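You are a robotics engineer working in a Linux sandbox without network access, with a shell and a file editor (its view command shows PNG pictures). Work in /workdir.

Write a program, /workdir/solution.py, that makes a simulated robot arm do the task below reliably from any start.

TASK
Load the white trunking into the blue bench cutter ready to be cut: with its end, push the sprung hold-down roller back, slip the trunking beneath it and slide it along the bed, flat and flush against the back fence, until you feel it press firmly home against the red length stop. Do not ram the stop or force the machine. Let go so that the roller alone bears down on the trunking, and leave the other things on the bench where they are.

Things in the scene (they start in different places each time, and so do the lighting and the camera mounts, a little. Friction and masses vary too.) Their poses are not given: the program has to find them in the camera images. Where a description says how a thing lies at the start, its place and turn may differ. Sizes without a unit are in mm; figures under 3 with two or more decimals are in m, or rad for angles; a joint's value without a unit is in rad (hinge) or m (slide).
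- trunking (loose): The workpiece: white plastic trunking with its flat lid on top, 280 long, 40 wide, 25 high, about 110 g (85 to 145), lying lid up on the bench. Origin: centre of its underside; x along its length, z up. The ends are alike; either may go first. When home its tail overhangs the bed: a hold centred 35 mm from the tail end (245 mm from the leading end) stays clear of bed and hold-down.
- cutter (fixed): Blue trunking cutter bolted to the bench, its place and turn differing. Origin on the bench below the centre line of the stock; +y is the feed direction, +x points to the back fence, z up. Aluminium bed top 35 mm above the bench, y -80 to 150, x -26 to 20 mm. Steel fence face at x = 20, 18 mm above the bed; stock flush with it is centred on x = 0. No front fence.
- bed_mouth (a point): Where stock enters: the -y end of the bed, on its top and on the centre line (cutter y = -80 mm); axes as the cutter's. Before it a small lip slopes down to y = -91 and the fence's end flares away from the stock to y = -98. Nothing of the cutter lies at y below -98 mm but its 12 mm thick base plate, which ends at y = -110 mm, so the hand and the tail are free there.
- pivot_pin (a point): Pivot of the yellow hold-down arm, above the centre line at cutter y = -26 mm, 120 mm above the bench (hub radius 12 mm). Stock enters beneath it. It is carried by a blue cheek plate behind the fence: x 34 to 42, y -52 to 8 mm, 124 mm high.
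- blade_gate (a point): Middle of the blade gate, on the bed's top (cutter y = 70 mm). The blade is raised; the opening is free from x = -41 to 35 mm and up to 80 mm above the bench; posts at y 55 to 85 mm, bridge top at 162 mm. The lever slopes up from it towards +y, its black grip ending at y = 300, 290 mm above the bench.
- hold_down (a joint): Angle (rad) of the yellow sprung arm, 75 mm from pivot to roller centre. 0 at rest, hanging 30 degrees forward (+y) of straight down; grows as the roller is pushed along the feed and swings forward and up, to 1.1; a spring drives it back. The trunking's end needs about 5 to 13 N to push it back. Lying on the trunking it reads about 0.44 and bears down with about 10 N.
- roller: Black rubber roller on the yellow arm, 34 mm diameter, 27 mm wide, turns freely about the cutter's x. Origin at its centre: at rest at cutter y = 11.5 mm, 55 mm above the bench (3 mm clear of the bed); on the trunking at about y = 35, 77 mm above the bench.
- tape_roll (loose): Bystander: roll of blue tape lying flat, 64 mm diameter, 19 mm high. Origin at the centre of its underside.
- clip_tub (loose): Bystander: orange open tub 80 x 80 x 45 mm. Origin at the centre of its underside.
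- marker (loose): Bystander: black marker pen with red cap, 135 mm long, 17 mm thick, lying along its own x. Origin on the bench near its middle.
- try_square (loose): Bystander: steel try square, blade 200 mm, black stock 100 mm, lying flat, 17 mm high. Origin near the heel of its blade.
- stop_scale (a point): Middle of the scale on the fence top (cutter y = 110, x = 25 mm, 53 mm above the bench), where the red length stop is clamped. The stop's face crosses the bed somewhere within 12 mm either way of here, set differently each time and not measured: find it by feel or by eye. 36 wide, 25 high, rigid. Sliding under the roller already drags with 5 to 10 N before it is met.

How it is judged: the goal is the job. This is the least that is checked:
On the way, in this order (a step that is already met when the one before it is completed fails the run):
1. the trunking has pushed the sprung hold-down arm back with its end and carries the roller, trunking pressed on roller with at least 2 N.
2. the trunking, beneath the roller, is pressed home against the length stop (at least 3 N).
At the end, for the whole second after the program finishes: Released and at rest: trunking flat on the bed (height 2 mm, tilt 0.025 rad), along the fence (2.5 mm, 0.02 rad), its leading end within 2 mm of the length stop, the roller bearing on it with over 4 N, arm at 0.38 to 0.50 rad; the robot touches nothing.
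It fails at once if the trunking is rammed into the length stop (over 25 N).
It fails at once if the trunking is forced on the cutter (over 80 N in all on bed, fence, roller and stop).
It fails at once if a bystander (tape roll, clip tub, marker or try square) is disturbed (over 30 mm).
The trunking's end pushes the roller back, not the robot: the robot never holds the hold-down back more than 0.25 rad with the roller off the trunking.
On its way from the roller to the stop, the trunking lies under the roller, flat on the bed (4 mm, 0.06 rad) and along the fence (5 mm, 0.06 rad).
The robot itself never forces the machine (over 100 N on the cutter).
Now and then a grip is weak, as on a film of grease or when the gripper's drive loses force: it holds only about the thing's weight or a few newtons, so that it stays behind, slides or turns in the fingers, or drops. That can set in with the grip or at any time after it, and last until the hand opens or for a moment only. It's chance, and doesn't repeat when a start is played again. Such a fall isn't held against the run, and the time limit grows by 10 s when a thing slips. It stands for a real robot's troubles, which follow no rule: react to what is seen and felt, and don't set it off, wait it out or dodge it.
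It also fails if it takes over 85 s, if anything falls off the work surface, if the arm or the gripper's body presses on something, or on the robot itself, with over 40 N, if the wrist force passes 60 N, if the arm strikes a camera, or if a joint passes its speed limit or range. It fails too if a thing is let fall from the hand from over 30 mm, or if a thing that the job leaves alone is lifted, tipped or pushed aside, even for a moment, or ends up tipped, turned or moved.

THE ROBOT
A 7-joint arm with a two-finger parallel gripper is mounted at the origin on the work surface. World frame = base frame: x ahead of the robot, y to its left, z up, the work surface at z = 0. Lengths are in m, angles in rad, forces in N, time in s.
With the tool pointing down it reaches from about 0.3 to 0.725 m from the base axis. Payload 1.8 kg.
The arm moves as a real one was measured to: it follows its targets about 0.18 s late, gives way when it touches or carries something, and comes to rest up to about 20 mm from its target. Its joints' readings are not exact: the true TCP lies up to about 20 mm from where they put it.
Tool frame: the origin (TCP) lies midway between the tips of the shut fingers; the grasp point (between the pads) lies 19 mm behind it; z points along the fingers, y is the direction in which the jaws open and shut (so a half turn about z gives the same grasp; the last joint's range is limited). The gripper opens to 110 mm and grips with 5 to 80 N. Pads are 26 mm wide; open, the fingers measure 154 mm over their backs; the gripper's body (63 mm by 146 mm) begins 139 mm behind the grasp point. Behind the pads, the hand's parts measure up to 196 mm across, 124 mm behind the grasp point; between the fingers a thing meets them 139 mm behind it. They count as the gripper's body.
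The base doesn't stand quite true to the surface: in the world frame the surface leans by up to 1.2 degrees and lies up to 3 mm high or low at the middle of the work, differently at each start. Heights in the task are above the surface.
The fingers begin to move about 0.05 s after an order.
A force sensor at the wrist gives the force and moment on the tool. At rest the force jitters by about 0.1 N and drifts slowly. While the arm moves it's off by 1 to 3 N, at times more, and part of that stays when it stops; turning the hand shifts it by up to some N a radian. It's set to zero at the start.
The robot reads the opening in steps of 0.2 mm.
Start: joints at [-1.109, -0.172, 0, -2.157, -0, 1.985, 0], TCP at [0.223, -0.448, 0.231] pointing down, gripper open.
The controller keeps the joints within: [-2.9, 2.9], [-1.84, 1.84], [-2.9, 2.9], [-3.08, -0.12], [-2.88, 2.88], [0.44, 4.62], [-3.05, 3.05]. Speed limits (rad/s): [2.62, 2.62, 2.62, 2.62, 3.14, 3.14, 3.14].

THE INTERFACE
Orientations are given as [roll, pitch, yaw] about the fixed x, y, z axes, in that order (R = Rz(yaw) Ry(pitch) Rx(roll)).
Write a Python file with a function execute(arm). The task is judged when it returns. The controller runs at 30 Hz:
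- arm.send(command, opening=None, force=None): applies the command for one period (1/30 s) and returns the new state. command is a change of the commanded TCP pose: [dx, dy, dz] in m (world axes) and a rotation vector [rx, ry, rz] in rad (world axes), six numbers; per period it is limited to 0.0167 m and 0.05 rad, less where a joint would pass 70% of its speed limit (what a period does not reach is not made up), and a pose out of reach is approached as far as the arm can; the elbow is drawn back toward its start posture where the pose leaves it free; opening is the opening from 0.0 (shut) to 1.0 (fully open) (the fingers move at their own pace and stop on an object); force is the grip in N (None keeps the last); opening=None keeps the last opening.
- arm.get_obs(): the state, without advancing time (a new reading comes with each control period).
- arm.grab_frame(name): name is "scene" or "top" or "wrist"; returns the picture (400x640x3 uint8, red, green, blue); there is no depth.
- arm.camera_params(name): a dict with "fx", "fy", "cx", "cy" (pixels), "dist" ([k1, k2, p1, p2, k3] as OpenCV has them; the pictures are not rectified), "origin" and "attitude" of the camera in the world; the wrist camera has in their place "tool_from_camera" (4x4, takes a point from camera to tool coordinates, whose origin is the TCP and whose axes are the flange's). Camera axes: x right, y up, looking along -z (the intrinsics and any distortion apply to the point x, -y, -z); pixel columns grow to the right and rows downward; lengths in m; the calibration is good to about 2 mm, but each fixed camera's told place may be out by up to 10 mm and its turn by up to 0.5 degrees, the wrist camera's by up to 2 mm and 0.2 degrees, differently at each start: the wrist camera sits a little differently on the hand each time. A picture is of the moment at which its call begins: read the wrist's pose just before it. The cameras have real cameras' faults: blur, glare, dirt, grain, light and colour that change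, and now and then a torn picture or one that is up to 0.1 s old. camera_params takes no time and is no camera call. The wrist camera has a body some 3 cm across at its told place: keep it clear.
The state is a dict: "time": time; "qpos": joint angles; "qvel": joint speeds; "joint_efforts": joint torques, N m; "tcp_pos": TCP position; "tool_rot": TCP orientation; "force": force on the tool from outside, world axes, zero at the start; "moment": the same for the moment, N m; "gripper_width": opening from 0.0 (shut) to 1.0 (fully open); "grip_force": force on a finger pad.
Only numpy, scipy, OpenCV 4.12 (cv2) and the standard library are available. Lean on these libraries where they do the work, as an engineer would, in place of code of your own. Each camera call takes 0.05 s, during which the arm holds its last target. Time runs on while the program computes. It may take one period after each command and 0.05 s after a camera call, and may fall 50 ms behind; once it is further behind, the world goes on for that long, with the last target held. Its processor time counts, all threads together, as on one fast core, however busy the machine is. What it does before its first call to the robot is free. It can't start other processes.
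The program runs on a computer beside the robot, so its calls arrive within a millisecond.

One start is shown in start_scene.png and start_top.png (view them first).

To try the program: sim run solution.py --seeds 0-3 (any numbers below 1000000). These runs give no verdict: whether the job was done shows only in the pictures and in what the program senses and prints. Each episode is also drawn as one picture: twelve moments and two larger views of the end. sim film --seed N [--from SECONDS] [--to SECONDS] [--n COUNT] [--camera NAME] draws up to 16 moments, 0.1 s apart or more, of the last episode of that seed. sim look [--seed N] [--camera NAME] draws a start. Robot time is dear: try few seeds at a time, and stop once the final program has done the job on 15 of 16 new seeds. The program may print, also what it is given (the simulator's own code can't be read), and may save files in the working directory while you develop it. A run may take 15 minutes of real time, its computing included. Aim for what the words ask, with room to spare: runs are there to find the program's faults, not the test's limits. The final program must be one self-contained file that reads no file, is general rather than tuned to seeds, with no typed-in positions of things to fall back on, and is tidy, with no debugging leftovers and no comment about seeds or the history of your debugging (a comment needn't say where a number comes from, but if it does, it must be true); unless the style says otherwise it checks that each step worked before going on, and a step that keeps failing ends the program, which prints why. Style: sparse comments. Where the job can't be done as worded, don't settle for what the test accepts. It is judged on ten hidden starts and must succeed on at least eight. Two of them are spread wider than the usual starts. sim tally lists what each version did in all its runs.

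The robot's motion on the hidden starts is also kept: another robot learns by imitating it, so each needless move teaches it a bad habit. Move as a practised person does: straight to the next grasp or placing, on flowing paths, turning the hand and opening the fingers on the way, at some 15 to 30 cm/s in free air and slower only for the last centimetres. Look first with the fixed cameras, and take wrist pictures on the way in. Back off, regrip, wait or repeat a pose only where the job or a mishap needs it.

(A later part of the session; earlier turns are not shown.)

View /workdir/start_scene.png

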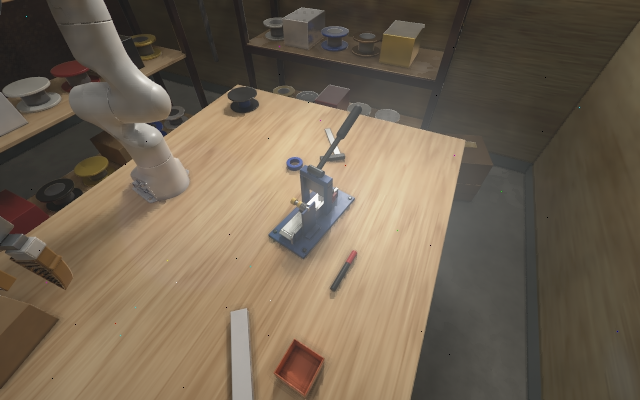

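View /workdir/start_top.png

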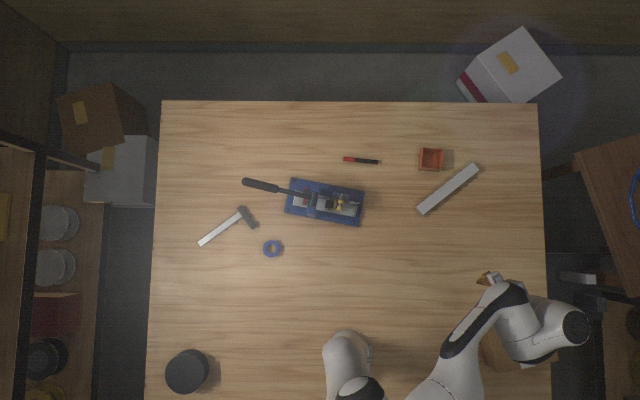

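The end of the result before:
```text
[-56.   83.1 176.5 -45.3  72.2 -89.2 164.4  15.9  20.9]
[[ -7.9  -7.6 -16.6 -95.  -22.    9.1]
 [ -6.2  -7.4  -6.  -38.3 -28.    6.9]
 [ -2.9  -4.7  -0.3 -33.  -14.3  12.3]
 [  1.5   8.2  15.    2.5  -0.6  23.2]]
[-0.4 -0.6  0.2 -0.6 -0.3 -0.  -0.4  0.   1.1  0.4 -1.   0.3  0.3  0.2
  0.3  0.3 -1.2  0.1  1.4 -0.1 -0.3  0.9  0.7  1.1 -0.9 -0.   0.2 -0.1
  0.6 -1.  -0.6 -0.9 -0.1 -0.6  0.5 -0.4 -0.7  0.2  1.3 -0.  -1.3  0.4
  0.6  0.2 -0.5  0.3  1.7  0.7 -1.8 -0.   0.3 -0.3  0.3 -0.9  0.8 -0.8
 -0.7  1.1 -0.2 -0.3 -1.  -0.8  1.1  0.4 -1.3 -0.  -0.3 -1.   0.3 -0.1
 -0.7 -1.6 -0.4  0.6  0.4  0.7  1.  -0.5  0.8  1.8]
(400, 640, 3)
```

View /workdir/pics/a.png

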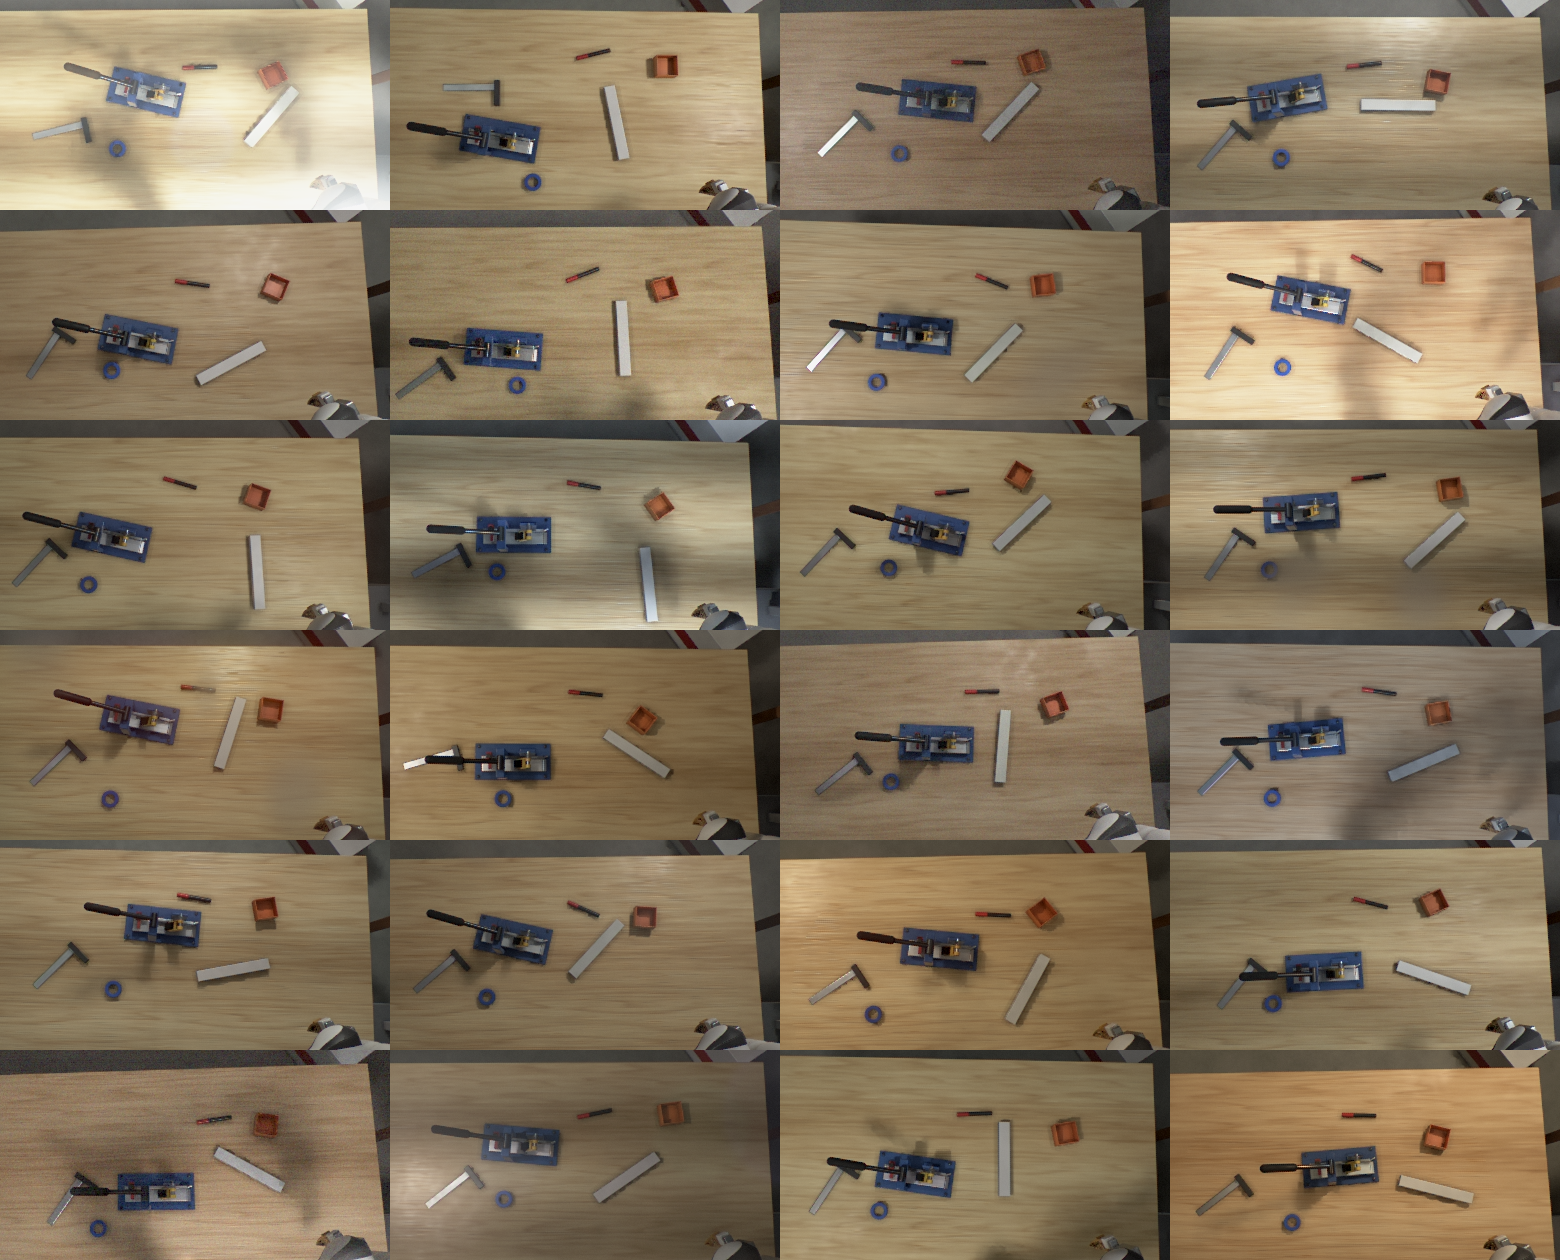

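```bash
cd /workdir; cat > ba2.py <<'E'
exec(open('ba.py').read().split('def res')[0])
names=list(model(np.zeros(9))); M0=model([-56,83,176,-45,72,-92,164,16,28]); X0=np.array([M0[n] for n in names],float)
S=np.full(X0.shape,20.)
for i,n in enumerate(names):
    if n in('NL','NR'): S[i,1:]=.3
    if n in('FL','FR'): S[i,2]=.3
    if n[0]=='C': S[i]=.5
    if n in('ML','MR','EL','ER'): S[i,0]=.5;S[i,2]=.3
def res(x):
    X=X0+x[30:].reshape(-1,3); r=[]
    for i,(k,(o,c,pts)) in enumerate(O.items()):
        v=View(None,W[k][3],W[k][4]); d=x[6+6*i:12+6*i]; T=C@D(x[:6])@D(d)
        r+=list(d/np.r_[[.001]*3,[.003]*3]/(1 if k<7 else 4 if k==7 else 8))
        for n,p in pts.items(): r+=list((v.project((T@np.r_[X[names.index(n)]/1e3,1])[:3])-(np.array(o)+(np.array(p)-c+.5)/4-.5))/.5)
    return np.r_[r,x[30:]/S.ravel()]
s=least_squares(res,np.zeros(30+X0.size),x_scale='jac'); print((s.x[:30].reshape(5,6)*1e3).round(1),s.cost)
for n,x in zip(names,X0+s.x[30:].reshape(-1,3)): print(n,x.round(1))
# kinematics
def fk(q):
    a=[0,0,0,.0825,-.0825,0,.088];d=[.333,0,.316,0,.384,0,0];al=np.array([0,-1,1,1,-1,1,1])*np.pi/2;T=np.eye(4)
    for i in range(7): T=T@pose(Rot.from_euler('x',al[i]).as_matrix())@pose(p=(a[i],0,0))@pose(rz(q[i]),(0,0,d[i]))
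    return T
for k in (0,300): print((np.linalg.inv(fk(L[k][0]['qpos']))@tcp(L[k][0])).round(4))
E
python3 ba2.py
```

```text
[[ -7.2  -6.4  -5.9 -24.2 -24.5  11.7]
 [ -0.8  -0.6  -1.    0.7  -0.9  -1. ]
 [  0.4   0.3   0.3  -1.    0.    0.4]
 [  3.8   2.    6.8   0.7   4.1   9.1]
 [  8.9  13.9  19.6  17.2  41.9   4.3]] 34.34575471073103
NL [ -55.7 -110.    12. ]
NR [  82.7 -110.1   12. ]
FL [-57.6 175.2  12. ]
FR [ 86.3 180.5  12. ]
ML [-25.6 -80.5  34.9]
MR [ 19.6 -80.9  35. ]
EL [-26.1 148.5  35. ]
ER [ 19.8 150.3  34.9]
LL [-25.4 -95.5  28.8]
LR [ 21.  -95.4  28. ]
BL [-45.3 -89.3  14.5]
BR [ 71.3 -90.5  16.5]
B3 [-44.8 164.1  16.1]
B4 [ 73.8 166.2  18.2]
C1 [ 34.5 -51.6 124.2]
C2 [ 40.9 -51.5 123.9]
C3 [ 35.1   7.6 124.5]
C4 [ 41.8   7.7 124. ]
[[ 1.      0.      0.     -0.    ]
 [-0.      1.     -0.     -0.    ]
 [ 0.      0.      1.      0.3483]
 [ 0.      0.      0.      1.    ]]
[[ 1.     -0.      0.      0.    ]
 [ 0.      1.      0.      0.    ]
 [-0.     -0.      1.      0.3483]
 [ 0.      0.      0.      1.    ]]
```

```bash
cd /workdir; cat > vision.py <<'E'
"""Load the trunking into the bench cutter: pick it by the tail, feed it under the roller, press it home."""
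import itertools

import cv2
import numpy as np
from scipy.spatial.transform import Rotation

cv2.setNumThreads(1)

# Trunking frame: x towards the leading end, origin under its middle.
LENGTH, WIDTH, HEIGHT = 0.280, 0.040, 0.025
# Cutter frame: y along the feed, x towards the fence. The base plate's outline is measured from pictures.
PLATE = (-0.056, 0.083, -0.110, 0.179, 0.012)
BED = 0.035
TUB_HEIGHT = 0.045


def pose(p=(0, 0, 0), r=(0, 0, 0)):
    T = np.eye(4)
    T[:3, :3] = cv2.Rodrigues(np.array(r, float))[0]
    T[:3, 3] = p
    return T


def euler_pose(p, rpy):
    return pose(p, Rotation.from_euler("xyz", rpy).as_rotvec())


def gap(A, B):
    """Shift and turn, in the outer frame's axes, that take pose B to pose A."""
    return np.r_[A[:3, 3] - B[:3, 3], Rotation.from_matrix(A[:3, :3] @ B[:3, :3].T).as_rotvec()]


def moved(T, d):
    M = pose(r=d[3:]) @ T
    M[:3, 3] = T[:3, 3] + d[:3]
    return M


def apply(T, points):
    return np.asarray(points) @ T[:3, :3].T + T[:3, 3]


def adjoint(T):
    R = T[:3, :3]
    return np.block([[R, np.cross(T[:3, 3], R.T).T], [np.zeros((3, 3)), R]])


def box(xs, ys, zs):
    return np.array(list(itertools.product(xs, ys, zs)), float)


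def heading(T):
    return np.arctan2(T[1, 0], T[0, 0])


def ease(u):
    u = np.clip(u, 0, 1)
    return u * u * (3 - 2 * u)


inv = np.linalg.inv
TRUNKING_BOX = box((-LENGTH / 2, LENGTH / 2), (-WIDTH / 2, WIDTH / 2), (0, HEIGHT))
CUTTER_BOXES = [box((0.020, 0.044), (-0.054, 0.010), (0.012, 0.134)),    # cheek plate
                box((-0.022, 0.034), (-0.040, 0.030), (0.040, 0.134)),   # hold-down
                box((-0.057, 0.052), (0.053, 0.087), (0.012, 0.164)),    # gate
                box((-0.026, 0.036), (-0.098, 0.150), (0.012, 0.053)),   # bed and fence
                np.r_[box((-0.015, 0.015), (0.06, 0.08), (0.16, 0.19)),  # lever
                      box((-0.015, 0.015), (0.29, 0.31), (0.27, 0.30))]]


class View:
    """A picture, the pose it was taken from, and a mask of what is hidden in it."""

    def __init__(self, image, params, tool=None):
        self.image, self.params = image, params
        own = euler_pose(params["origin"], params["attitude"]) if tool is None else tool @ params["tool_from_camera"]
        self.T = own @ np.diag([1.0, -1, -1, 1])
        self.hidden = np.zeros(image.shape[:2], np.uint8)
        self.smear = np.zeros(6)

    def project(self, points):
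        c = (points - self.T[:3, 3]) @ self.T[:3, :3]
        x, y = (c[..., i] / np.maximum(c[..., 2], 0.01) for i in (0, 1))
        p = self.params
        k1, k2, p1, p2, k3 = p["dist"]
        r = x * x + y * y
        g = 1 + r * (k1 + r * (k2 + r * k3))
        return np.stack([p["fx"] * (x * g + 2 * p1 * x * y + p2 * (r + 2 * x * x)) + p["cx"],
                         p["fy"] * (y * g + p1 * (r + 2 * y * y) + 2 * p2 * x * y) + p["cy"]], -1)

    def sample(self, uv, image=None):
        return cv2.remap(self.image if image is None else image, uv.astype(np.float32), None, cv2.INTER_LINEAR,
                         borderMode=cv2.BORDER_REPLICATE).astype(np.float32)

    def hide(self, points):
        hull = cv2.convexHull(np.clip(self.project(points), -5000, 5000).astype(np.int32))
        cv2.fillConvexPoly(self.hidden, hull, 1)
        cv2.polylines(self.hidden, [hull], True, 1, 4)

    def hide_hand(self, tool, width):
        for side in (-1, 1):
            w = width / 2
            self.hide(apply(tool, np.r_[box((-0.009, 0.009), (side * w, side * (w + 0.003)), (0,)),
                                        box((-0.016, 0.016), (side * w, side * (w + 0.036)), (-0.11,))]))
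        self.hide(apply(tool, box((-0.1, 0.0), (-0.2, 0.2), (-0.115,))))

    def shows(self, uv):
        h, w = self.hidden.shape
        u, v = np.round(uv[..., 0]).astype(int), np.round(uv[..., 1]).astype(int)
        inside = (u > 2) & (u < w - 3) & (v > 2) & (v < h - 3)
        return inside & (self.hidden[np.clip(v, 0, h - 1), np.clip(u, 0, w - 1)] == 0)


def blueness(rgb):
    f = np.log(rgb + 8)
    return f[..., 2] - 0.5 * (f[..., 0] + f[..., 1])


def plate_tone(rgb):
    return 2 * (rgb[..., 2] - rgb[..., 0]) / (rgb[..., 2] + rgb[..., 0] + 30)


# ---------------------------------------------------------------- coarse search on a map of the bench

CELL = 0.005
MAP = np.stack(np.meshgrid(np.arange(0.12, 0.92, CELL), np.arange(-0.64, 0.64, CELL), indexing="ij"), -1)


def bench_map(view, z):
    """The picture laid on the plane at height z, and how much bluer than the wood each cell is."""
    uv = view.project(np.dstack([MAP, np.full(MAP.shape[:2], z)]))
    rgb = cv2.GaussianBlur(view.sample(uv), (0, 0), 0.6)
    blue, seen = blueness(rgb), view.shows(uv)
    blue = np.where(seen, blue - np.median(blue[seen]), 0).astype(np.float32)
    return rgb, blue


def find_bar(feature, length, width):
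    """Contrast and pose of the rectangle that stands out best from what lies to either side of it."""
    size = int(np.hypot(*feature.shape))
    n, m = round(length / CELL / 4), round(width / CELL)
    best = (-np.inf, None)
    for a in np.arange(0, np.pi, np.pi / 45):
        R = pose(r=(0, 0, a))[:2, :2]
        M = np.c_[R, np.array(feature.shape) / 2 - R @ (size / 2, size / 2)]
        turned = cv2.warpAffine(feature, M[::-1], (size, size), flags=cv2.INTER_LINEAR | cv2.WARP_INVERSE_MAP)
        body, rim = cv2.blur(turned, (2 * n - 1, (m - 1) | 1)), cv2.blur(turned, (2 * n - 1, 3))
        step = body - np.maximum(np.roll(rim, m // 2 + 3, 0), np.roll(rim, -(m // 2 + 3), 0))
        _, score, _, at = cv2.minMaxLoc(np.minimum(np.roll(step, n, 1), np.roll(step, -n, 1))
                                        + 0.25 * (np.roll(step, n, 1) + np.roll(step, -n, 1)))
        if score > best[0]:
            best = (score, pose((*(MAP[0, 0] + CELL * (M @ (*at, 1))), 0), (0, 0, a)))
    return best


def find_cutter(view):
    x0, x1, y0, y1, z = PLATE
    score, T = find_bar(np.clip(bench_map(view, z)[1] - 0.15, 0, 0.4), y1 - y0, x1 - x0)
    ways = [T @ pose(r=(0, 0, a)) @ pose((-(x0 + x1) / 2, -(y0 + y1) / 2, 0)) for a in (np.pi / 2, -np.pi / 2)]
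    grip = np.linspace((0, 0.22, 0.243), (0, 0.29, 0.278), 8)[:, None] + np.linspace((-0.04, 0, 0), (0.04, 0, 0), 17)

    def lever_shade(C):
        light = view.sample(view.project(apply(C, grip))).mean((0, 2))
        return light.min() / (light.max() + 1)

    return min(ways, key=lever_shade) if score > 0.1 else None


def find_trunking(view):
    rgb, blue = bench_map(view, HEIGHT)
    light = rgb.mean(2)
    pale = np.clip(np.minimum(blue, 1.1 - blue), -0.05, 0.3) * (light > 0.3 * np.median(light))
    score, T = find_bar(pale.astype(np.float32), LENGTH, WIDTH)
    return T if score > 0.06 else None


def find_bystanders(view, cutter, trunking):
    """Bench points covered by loose things, and those among them that belong to the orange tub."""
    rgb, blue = bench_map(view, 0.03)
    light = np.log(rgb.mean(2) + 8)
    shade = light - cv2.medianBlur(np.uint8(light * 40), 31) / 40
    blue = blue - (cv2.medianBlur(np.uint8(np.clip(blue * 100 + 128, 0, 255)), 51) / 100 - 1.28)
    odd = (np.abs(blue) > 0.15) | (shade < -0.6)
    points = np.dstack([MAP, np.zeros(MAP.shape[:2])])
    t, c = apply(inv(trunking), points), apply(inv(cutter), points)
    odd &= (np.abs(t[..., 0]) > LENGTH / 2 + 0.012) | (np.abs(t[..., 1]) > WIDTH / 2 + 0.012)
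    odd &= (np.abs(c[..., 0] - 0.014) > 0.085) | (c[..., 1] < PLATE[2] - 0.012)
    count, labels, stats, _ = cv2.connectedComponentsWithStats(np.uint8(odd))
    small = [k for k in range(1, count) if 15 < stats[k, cv2.CC_STAT_AREA] < 600]
    things = np.isin(labels, small)
    orange = cv2.morphologyEx(np.uint8(things & (blue < -0.12)), cv2.MORPH_OPEN, np.ones((7, 7), np.uint8))
    tub = things & (cv2.dilate(orange, np.ones((5, 5), np.uint8)) > 0)
    return points[things], points[tub]


# ---------------------------------------------------------------- fine poses from outline edges

def outline(x0, x1, y0, y1, z, eye):
    """Silhouette of a slab seen from eye, as (start, end, outward direction, pixel error) per side."""
    corners = np.array([(x0, y0, z), (x1, y0, z), (x1, y1, z), (x0, y1, z)])
    edges = []
    for a, b in zip(corners, np.roll(corners, -1, 0)):
        along = (b - a) / np.linalg.norm(b - a)
        out = np.cross(along, (0, 0, 1))
        flank = max((eye - a) @ out, 0) * z / np.sum((eye - (a + b) / 2) ** 2) * 230
        drop = np.array([0, 0, z / 2 * (flank > 0)])
        edges.append((a + 0.005 * along - drop, b - 0.005 * along - drop, out, 0.2 + 0.4 * flank))
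    return edges


def trace_edge(view, tone, uv, normal, reach):
    """Where along each normal the tone falls, on the strongest straight line within reach; NaN where it doesn't."""
    n, steps = len(uv), np.arange(-reach - 4, reach + 5)
    tangent = normal[:, ::-1] * (1, -1)
    strip = uv[:, None] + normal[:, None] * steps[:, None]
    rgb = np.mean([view.sample(strip + k * tangent[:, None]) for k in (-2, -1, 0, 1, 2)], 0)
    fall = -cv2.filter2D(tone(rgb).astype(np.float32), -1, np.float32([[-0.5, -1, 0, 1, 0.5]]) / 2)
    fall *= view.shows(strip)
    span = np.linalg.norm(uv[-1] - uv[0])
    lean = min(reach, int(0.06 * span))
    lines = np.arange(-reach, reach + 1)[:, None, None] + np.arange(-lean, lean + 1)[:, None] * np.linspace(-1, 1, n)
    index = np.round(np.clip(lines, -reach, reach)).astype(int).reshape(-1, n) + reach + 4
    rows = np.arange(n)
    best = index[np.sqrt(np.maximum(fall[rows, index], 0)).sum(1).argmax()]
    peak = best + np.argmax([fall[rows, best + k] for k in (-1, 0, 1)], 0) - 1
    a, b, c = (fall[rows, peak + k] for k in (-1, 0, 1))
    good = (b >= a) & (b >= c) & (b > max(0.025, 0.3 * np.median(b)))
    return np.where(good, steps[peak] + 0.5 * (c - a) / np.maximum(2 * b - a - c, 1e-6), np.nan)


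def fit_pose(view, T, cov, slab, tone):
    """Refine pose T (covariance in its own axes) on a slab's outline. Returns pose, covariance, sides matched."""
    # Two more unknowns: the picture's age, and how far blur swells the outline.
    prior = np.diag(np.r_[np.zeros(6), 0.04 ** 2, 0.25 ** 2])
    prior[:6, :6] = cov + 1e-10 * np.eye(6)
    smear = adjoint(inv(T)) @ view.smear
    edges = outline(*slab, apply(inv(T), view.T[:3, 3]))
    x, post = np.zeros(8), prior
    for _ in range(3):
        d = x[:6] + x[6] * smear
        now = T @ pose(d[:3], d[3:])
        rows, sides = [], np.zeros(4)
        for side, (a, b, out, error) in enumerate(edges):
            span = np.linalg.norm(np.diff(view.project(apply(now, [a, b])), axis=0))
            points = np.linspace(a, b, int(np.clip(span / 5, 4, 50)))
            points = points[view.shows(view.project(apply(now, points)))]
            if len(points) < 3:
                continue
            uv, ahead, beside = (view.project(apply(now, points + 1e-3 * k)) for k in (0, b - a, out))
            normal = (ahead - uv)[:, ::-1] * (1, -1)
            normal *= (np.sign(np.sum(normal * (beside - uv), 1)) / np.linalg.norm(normal, axis=1))[:, None]
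            G = np.stack([np.sum((view.project(apply(now, points + 1e-4 * e)) - uv) * normal, 1) * 1e4
                          for e in np.eye(3)], 1)
            J = np.c_[G, np.cross(points, G)]
            J = np.c_[J, J @ smear, np.ones(len(J))]
            reach = int(np.clip(3 * np.sqrt(np.sum(J @ post * J, 1).max()), 3, 26))
            offset = trace_edge(view, tone, uv, normal, reach) - x[7]
            sides[side] = len(points)
            ok = np.isfinite(offset)
            rows.append(np.c_[J, offset + J @ x, np.full(len(J), error * np.sqrt(len(J) / 2)), np.full(len(J), side)][ok])
        if sum(map(len, rows)) < 6:
            return T, cov, np.zeros(4)
        rows = np.vstack(rows)
        J, y, sigma, side = rows[:, :8], rows[:, 8], rows[:, 9], rows[:, 10].astype(int)
        weight = np.ones(len(y))
        for scale in (4, 2, 1, 1, 1):
            W = (weight / sigma ** 2)[:, None] * J
            post = inv(inv(prior) + W.T @ J)
            x = post @ (W.T @ y)
            weight = 1 / (1 + ((y - J @ x) / scale) ** 2) ** 2
    matched = np.bincount(side, np.abs(y - J @ x) < 1.3, 4) / np.maximum(sides, 1)
    return T @ pose(x[:3], x[3:6]), post[:6, :6], matched


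def fit_cutter(view, T, cov):
    for part in CUTTER_BOXES:
        view.hide(apply(T, part))
    return fit_pose(view, T, cov, PLATE, plate_tone)


def fit_trunking(view, T, cov):
    uv = view.project(apply(T, np.linspace((-0.12, 0, HEIGHT), (0.12, 0, HEIGHT), 40)))
    uv = uv[view.shows(uv)]
    if len(uv) < 4:
        return T, cov, np.zeros(4)
    lid = view.sample(uv[None])[0]
    white = np.median(lid[blueness(lid) >= np.median(blueness(lid))], 0)

    def whiteness(rgb):
        f = np.log((rgb + 8) / (white + 8))
        return 0.2 * np.minimum(f.mean(-1), 0) - np.abs(f[..., 2] - 0.7 * f[..., 0] - 0.3 * f[..., 1])

    return fit_pose(view, T, cov, (-LENGTH / 2, LENGTH / 2, -WIDTH / 2, WIDTH / 2, HEIGHT), whiteness)


def spread(*sigmas):
    return np.diag(np.square(sigmas))
E
cat > dbg.py <<'E'
from vision import *
def draw(v,items,s=2):
    im=cv2.resize(v.image[:,:,::-1],None,fx=s,fy=s,interpolation=cv2.INTER_CUBIC)
    c,_=cv2.findContours(cv2.resize(v.hidden,None,fx=s,fy=s,interpolation=0),cv2.RETR_LIST,cv2.CHAIN_APPROX_SIMPLE); cv2.drawContours(im,c,-1,(255,0,255),1)
    for T,(x0,x1,y0,y1,z),col in items:
        P=np.array([(x0,y0,z),(x1,y0,z),(x1,y1,z),(x0,y1,z)])
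        cv2.polylines(im,[np.int32(np.clip((v.project(apply(T,P))+.5)*s-.5,-9000,9000)*16)],True,col,1,cv2.LINE_AA,4)
    return im
TS=(-.14,.14,-.02,.02,.025)
def grid(ims,c):
    ims=list(ims)+[ims[0]*0]*(-len(ims)%c); return np.vstack([np.hstack(ims[i:i+c]) for i in range(0,len(ims),c)])
E
cat > t3.py <<'E'
from dbg import *; import pickle,time
np.set_printoptions(suppress=True,linewidth=200,precision=2)
ims=[]; P0=pickle.load(open('d/seed0.pkl','rb'))['top_p']
for s in list(range(8))+list(range(10,35)):
    if s<8: D=pickle.load(open(f'd/seed{s}.pkl','rb')); v=View(np.median(D['top'],0).astype(np.uint8),D['top_p'])
    else: v=View(cv2.imread(f'd/look{s}.png')[:,:,::-1].copy(),P0)
    t=time.time(); C=find_cutter(v); T=find_trunking(v); t1=time.time()
    S=spread(.006,.006,.002,.005,.005,.04)
    T,_,m=fit_trunking(v,T,S); C,_,m2=fit_cutter(v,C,S); t2=time.time(); th,tub=find_bystanders(v,C,T)
    tb=apply(inv(C),tub); near=tb[abs(tb[:,0])<.045]
    print(s,C[:3,3],round(heading(C),2),T[:3,3],round(heading(T),2),m,m2,len(tub),tb.mean(0)[:2],near[:,1].max().round(3) if len(near) else '',np.array([t1-t,t2-t1,time.time()-t2]))
    v.hidden[:]=0; im=draw(v,[(T,TS,(0,255,0)),(C,PLATE,(0,255,255)),(C,(-.02,.02,-.4,-.08,.035),(0,0,255))],1)
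    for P,c in((th,(255,255,0)),(tub,(255,0,255))):
        for u in v.project(P+(0,0,.03)).round().astype(int): im[u[1],u[0]]=c
    ims.append(im[90:300,170:560])
cv2.imwrite('pics/a.png',grid(ims,4))
L,F,_=pickle.load(open('d/survey.pkl','rb')); v=View(F[0][2],F[0][3]); C0=fit_cutter(v,find_cutter(v),S)[0]; T0=fit_trunking(v,find_trunking(v),S)[0]
ims=[]
for f in F:
    if f[1]!='wrist': continue
    v=View(f[2],f[3],f[4]); w=[o['gripper_width'] for o,_ in L if o['time']<=f[5]][-1]*.11; v.hide_hand(f[4],w); S=spread(.012,.012,.012,.025,.025,.025)
    t=time.time(); T,_,m=fit_trunking(v,T0,S); C,cv,m2=fit_cutter(v,C0,S); print(f[0],gap(T,T0)*1e3,m,gap(C,C0)*1e3,m2,np.sqrt(np.diag(cv))*1e3,round(time.time()-t,3))
    ims.append(draw(v,[(T,TS,(0,255,0)),(C,PLATE,(0,255,255))],1))
cv2.imwrite('pics/b.png',grid(ims,3))
E
python3 t3.py
```

View /workdir/pics/a.png

View /workdir/pics/b.png

```text
0 [0.55 0.05 0.  ] -0.25 [ 0.49 -0.34  0.  ] 2.85 [1. 1. 1. 1.] [0.   0.92 1.   1.  ] 322 [ 0.24 -0.3 ]  [0.3  0.07 0.03]
1 [0.55 0.24 0.  ] 0.23 [ 0.59 -0.21 -0.  ] 2.43 [1. 1. 1. 1.] [1. 1. 1. 1.] 326 [ 0.08 -0.7 ] -0.676 [0.45 0.12 0.03]
2 [0.6  0.14 0.  ] -0.21 [ 0.44 -0.19 -0.  ] 2.59 [1. 1. 1. 1.] [1. 1. 1. 1.] 312 [ 0.22 -0.44]  [0.39 0.08 0.02]
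3 [0.6  0.01 0.  ] 0.04 [ 0.45 -0.37  0.  ] 2.61 [1. 1. 1. 1.] [1. 1. 1. 1.] 306 [ 0.05 -0.34] -0.286 [0.37 0.08 0.02]
4 [ 0.5   0.23 -0.  ] -0.22 [ 0.51 -0.13 -0.  ] 2.62 [1. 1. 1. 1.] [1. 1. 1. 1.] 290 [ 0.32 -0.48]  [0.36 0.08 0.02]
5 [0.54 0.08 0.  ] -0.11 [ 0.53 -0.38 -0.  ] 1.05 [1. 1. 1. 1.] [1. 1. 1. 1.] 305 [ 0.23 -0.38]  [0.33 0.09 0.02]
6 [0.52 0.11 0.  ] -0.06 [ 0.46 -0.27  0.  ] 0.96 [1. 1. 1. 1.] [1. 1. 1. 1.] 322 [ 0.2  -0.39]  [0.37 0.08 0.02]
7 [0.47 0.2  0.  ] -0.13 [ 0.52 -0.36  0.  ] 1.83 [1. 1. 1. 1.] [1. 1. 1. 1.] 308 [ 0.29 -0.48]  [0.45 0.11 0.03]
10 [ 0.5   0.03 -0.  ] -0.14 [ 0.42 -0.36  0.  ] 2.2 [1. 1. 1. 1.] [1. 1. 1. 1.] 335 [ 0.27 -0.35]  [0.41 0.1  0.02]
11 [ 0.61  0.09 -0.  ] -0.22 [ 0.51 -0.34  0.  ] 2.42 [0.85 0.   0.86 0.  ] [1. 1. 1. 1.] 0 [nan nan]  [0.43 0.1  0.03]
12 [0.43 0.22 0.  ] -0.16 [ 0.52 -0.19  0.  ] 0.19 [1. 1. 1. 1.] [1. 1. 1. 1.] 362 [ 0.39 -0.54]  [0.39 0.1  0.03]
13 [0.59 0.04 0.  ] -0.09 [ 0.56 -0.21  0.  ] 2.39 [1. 1. 1. 1.] [1. 1. 1. 1.] 314 [ 0.19 -0.31]  [0.41 0.1  0.02]
14 [0.61 0.19 0.  ] 0.18 [ 0.58 -0.2   0.  ] 1.55 [1. 1. 1. 1.] [1. 1. 1. 1.] 177 [-0.04 -0.54] -0.498 [0.38 0.11 0.02]
15 [ 0.47  0.11 -0.  ] -0.19 [ 0.4  -0.21  0.  ] 2.06 [1. 1. 1. 1.] [1. 1. 1. 1.] 0 [nan nan]  [0.38 0.1  0.02]
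16 [0.44 0.21 0.  ] -0.07 [ 0.5  -0.21  0.  ] 0.04 [1. 1. 1. 1.] [1. 1. 1. 1.] 327 [ 0.29 -0.56]  [0.45 0.11 0.02]
17 [0.49 0.13 0.  ] -0.09 [ 0.44 -0.14 -0.  ] 2.36 [1. 1. 1. 1.] [1. 1. 1. 1.] 312 [ 0.24 -0.44]  [0.4  0.12 0.02]
18 [0.62 0.11 0.  ] -0.19 [ 0.49 -0.16 -0.  ] 1.06 [1. 1. 1. 1.] [1. 1. 1. 1.] 305 [ 0.2  -0.41]  [0.45 0.12 0.02]
19 [0.52 0.22 0.  ] -0.21 [ 0.41 -0.31 -0.  ] 0.05 [1. 1. 1. 1.] [1. 1. 1. 1.] 207 [ 0.29 -0.47]  [0.45 0.12 0.03]
20 [ 0.53  0.17 -0.  ] -0.0 [ 0.36 -0.31 -0.  ] 0.09 [1.   1.   0.86 1.  ] [1. 1. 1. 1.] 274 [ 0.12 -0.52]  [0.45 0.1  0.03]
21 [ 0.54  0.07 -0.  ] -0.22 [ 0.59 -0.25 -0.  ] 2.33 [1. 1. 1. 1.] [1. 1. 1. 1.] 304 [ 0.3  -0.26]  [0.46 0.11 0.03]
22 [0.62 0.14 0.  ] 0.08 [ 0.53 -0.34 -0.  ] 2.3 [1. 1. 1. 1.] [1. 1. 1. 1.] 331 [ 0.06 -0.54] -0.493 [0.43 0.11 0.03]
23 [0.62 0.11 0.  ] -0.2 [ 0.6  -0.21  0.  ] 2.82 [1. 1. 1. 1.] [1. 1. 1. 1.] 367 [ 0.14 -0.45]  [0.49 0.1  0.03]
24 [0.47 0.17 0.  ] 0.01 [ 0.52 -0.27 -0.  ] 0.99 [1. 1. 1. 1.] [1. 1. 1. 1.] 317 [ 0.17 -0.46]  [0.44 0.08 0.02]
25 [ 0.54  0.04 -0.  ] -0.03 [ 0.54 -0.18 -0.  ] 3.05 [1. 1. 1. 1.] [1. 1. 1. 1.] 231 [ 0.18 -0.42]  [0.4  0.09 0.02]
26 [0.56 0.12 0.  ] 0.1 [ 0.48 -0.29  0.  ] 1.97 [1. 1. 1. 1.] [1. 1. 1. 1.] 311 [ 0.07 -0.48] -0.432 [0.43 0.08 0.03]
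27 [ 0.65  0.02 -0.  ] -0.11 [ 0.49 -0.21 -0.  ] 1.76 [1. 1. 1. 1.] [1. 1. 1. 1.] 309 [ 0.11 -0.35]  [0.39 0.09 0.03]
28 [ 0.59  0.17 -0.  ] -0.21 [ 0.57 -0.12 -0.  ] 2.4 [1. 1. 1. 1.] [1. 1. 1. 1.] 0 [nan nan]  [0.41 0.1  0.03]
29 [0.55 0.03 0.  ] -0.09 [ 0.42 -0.27  0.  ] 2.63 [1. 1. 1. 1.] [1. 1. 1. 1.] 331 [ 0.19 -0.34]  [0.35 0.09 0.02]
30 [0.47 0.05 0.  ] 0.06 [ 0.46 -0.33  0.  ] 1.24 [1. 1. 1. 1.] [1. 1. 1. 1.] 327 [ 0.25 -0.39]  [0.4  0.08 0.02]
31 [0.43 0.04 0.  ] 0.02 [ 0.53 -0.28  0.  ] 1.07 [1. 1. 1. 1.] [1. 1. 1. 1.] 311 [ 0.26 -0.39]  [0.26 0.08 0.02]
32 [0.61 0.14 0.  ] -0.08 [ 0.5  -0.23  0.  ] 2.18 [1. 1. 1. 1.] [1. 1. 1. 1.] 279 [ 0.18 -0.53]  [0.29 0.07 0.02]
33 [0.49 0.12 0.  ] -0.14 [ 0.57 -0.18  0.  ] -0.01 [1. 1. 1. 1.] [1. 1. 1. 1.] 335 [ 0.25 -0.51]  [0.31 0.1  0.02]
34 [ 0.53 -0.01 -0.  ] 0.1 [ 0.46 -0.34  0.  ] 1.33 [1. 1. 1. 1.] [1. 1. 1. 1.] 113 [ 0.11 -0.36]  [0.35 0.1  0.02]
t1 [  8.53  -1.32   9.72 -11.73   0.55  22.13] [1. 1. 1. 1.] [ -1.4    0.16   4.4  -14.37 -10.92  21.97] [1. 1. 0. 1.] [ 4.76  3.61  5.67 16.43 19.36 16.08] 0.054
t2 [ 8.56  0.51  8.77 -8.39 -9.17 21.5 ] [1. 1. 1. 1.] [ -3.41   2.57   6.61  -3.48 -14.15   8.26] [1.   0.86 0.   0.83] [ 5.46  3.84  5.37 16.6  18.58 18.5 ] 0.057
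c1 [  7.35 -10.97  -8.36  -3.87  -9.02 -10.34] [0.   1.   0.88 0.  ] [  4.79  -5.2  -14.09 -25.18  -1.07   1.87] [0.6 1.  0.  1. ] [ 0.29  4.47  2.27 16.22 24.73  4.58] 0.052
c2 [  7.12  -9.49  -7.51  -0.1  -16.3   -3.86] [0. 1. 1. 0.] [  4.02  -4.73 -11.5  -32.57  -1.19   7.33] [0.39 1.   0.   1.  ] [ 0.25  4.1   1.57 11.41 24.8   3.35] 0.046
c3 [0. 0. 0. 0. 0. 0.] [0. 0. 0. 0.] [  5.69  -4.65  -8.38 -34.26  -2.29   8.17] [1. 1. 0. 1.] [ 0.22  2.32  1.47  9.41 24.53  2.6 ] 0.041
c4 [0. 0. 0. 0. 0. 0.] [0. 0. 0. 0.] [  7.08  -4.46  -5.42 -28.58  -2.29   8.29] [1. 1. 0. 1.] [ 0.23  1.29  1.44  9.52 24.36  2.55] 0.045
c5 [0. 0. 0. 0. 0. 0.] [0. 0. 0. 0.] [  9.33  -7.84  -4.32 -18.43  -1.74   5.55] [1. 1. 0. 1.] [ 0.22  1.17  2.5  14.64 24.56  3.22] 0.032
c6 [0. 0. 0. 0. 0. 0.] [0. 0. 0. 0.] [  8.58  -1.38   5.91 -20.86  -8.13  11.05] [1. 1. 0. 1.] [ 1.24  0.56  3.54 16.57 23.63  6.92] 0.032
c7 [0. 0. 0. 0. 0. 0.] [0. 0. 0. 0.] [  7.93  -1.76   3.53 -22.86 -28.49  10.53] [1. 1. 1. 1.] [ 1.63  0.37  1.71 12.84 15.13  4.9 ] 0.041
c8 [0. 0. 0. 0. 0. 0.] [0. 0. 0. 0.] [ 13.91   9.02  14.47   7.76 -15.36  27.41] [0. 1. 1. 1.] [ 2.35  1.71  4.15 11.22 20.    7.75] 0.04
c9 [0. 0. 0. 0. 0. 0.] [0. 0. 0. 0.] [11.82 -7.12 32.7  -9.91  8.17  4.27] [0.9  1.   0.   0.15] [ 0.65  0.53  2.87 24.52 24.75  4.67] 0.034
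/workdir/t3.py:11: RuntimeWarning: Mean of empty slice.
  print(s,C[:3,3],round(heading(C),2),T[:3,3],round(heading(T),2),m,m2,len(tub),tb.mean(0)[:2],near[:,1].max().round(3) if len(near) else '',np.array([t1-t,t2-t1,time.time()-t2]))
numpy/_core/_methods.py:136: RuntimeWarning: invalid value encountered in divide
  ret = um.true_divide(
```

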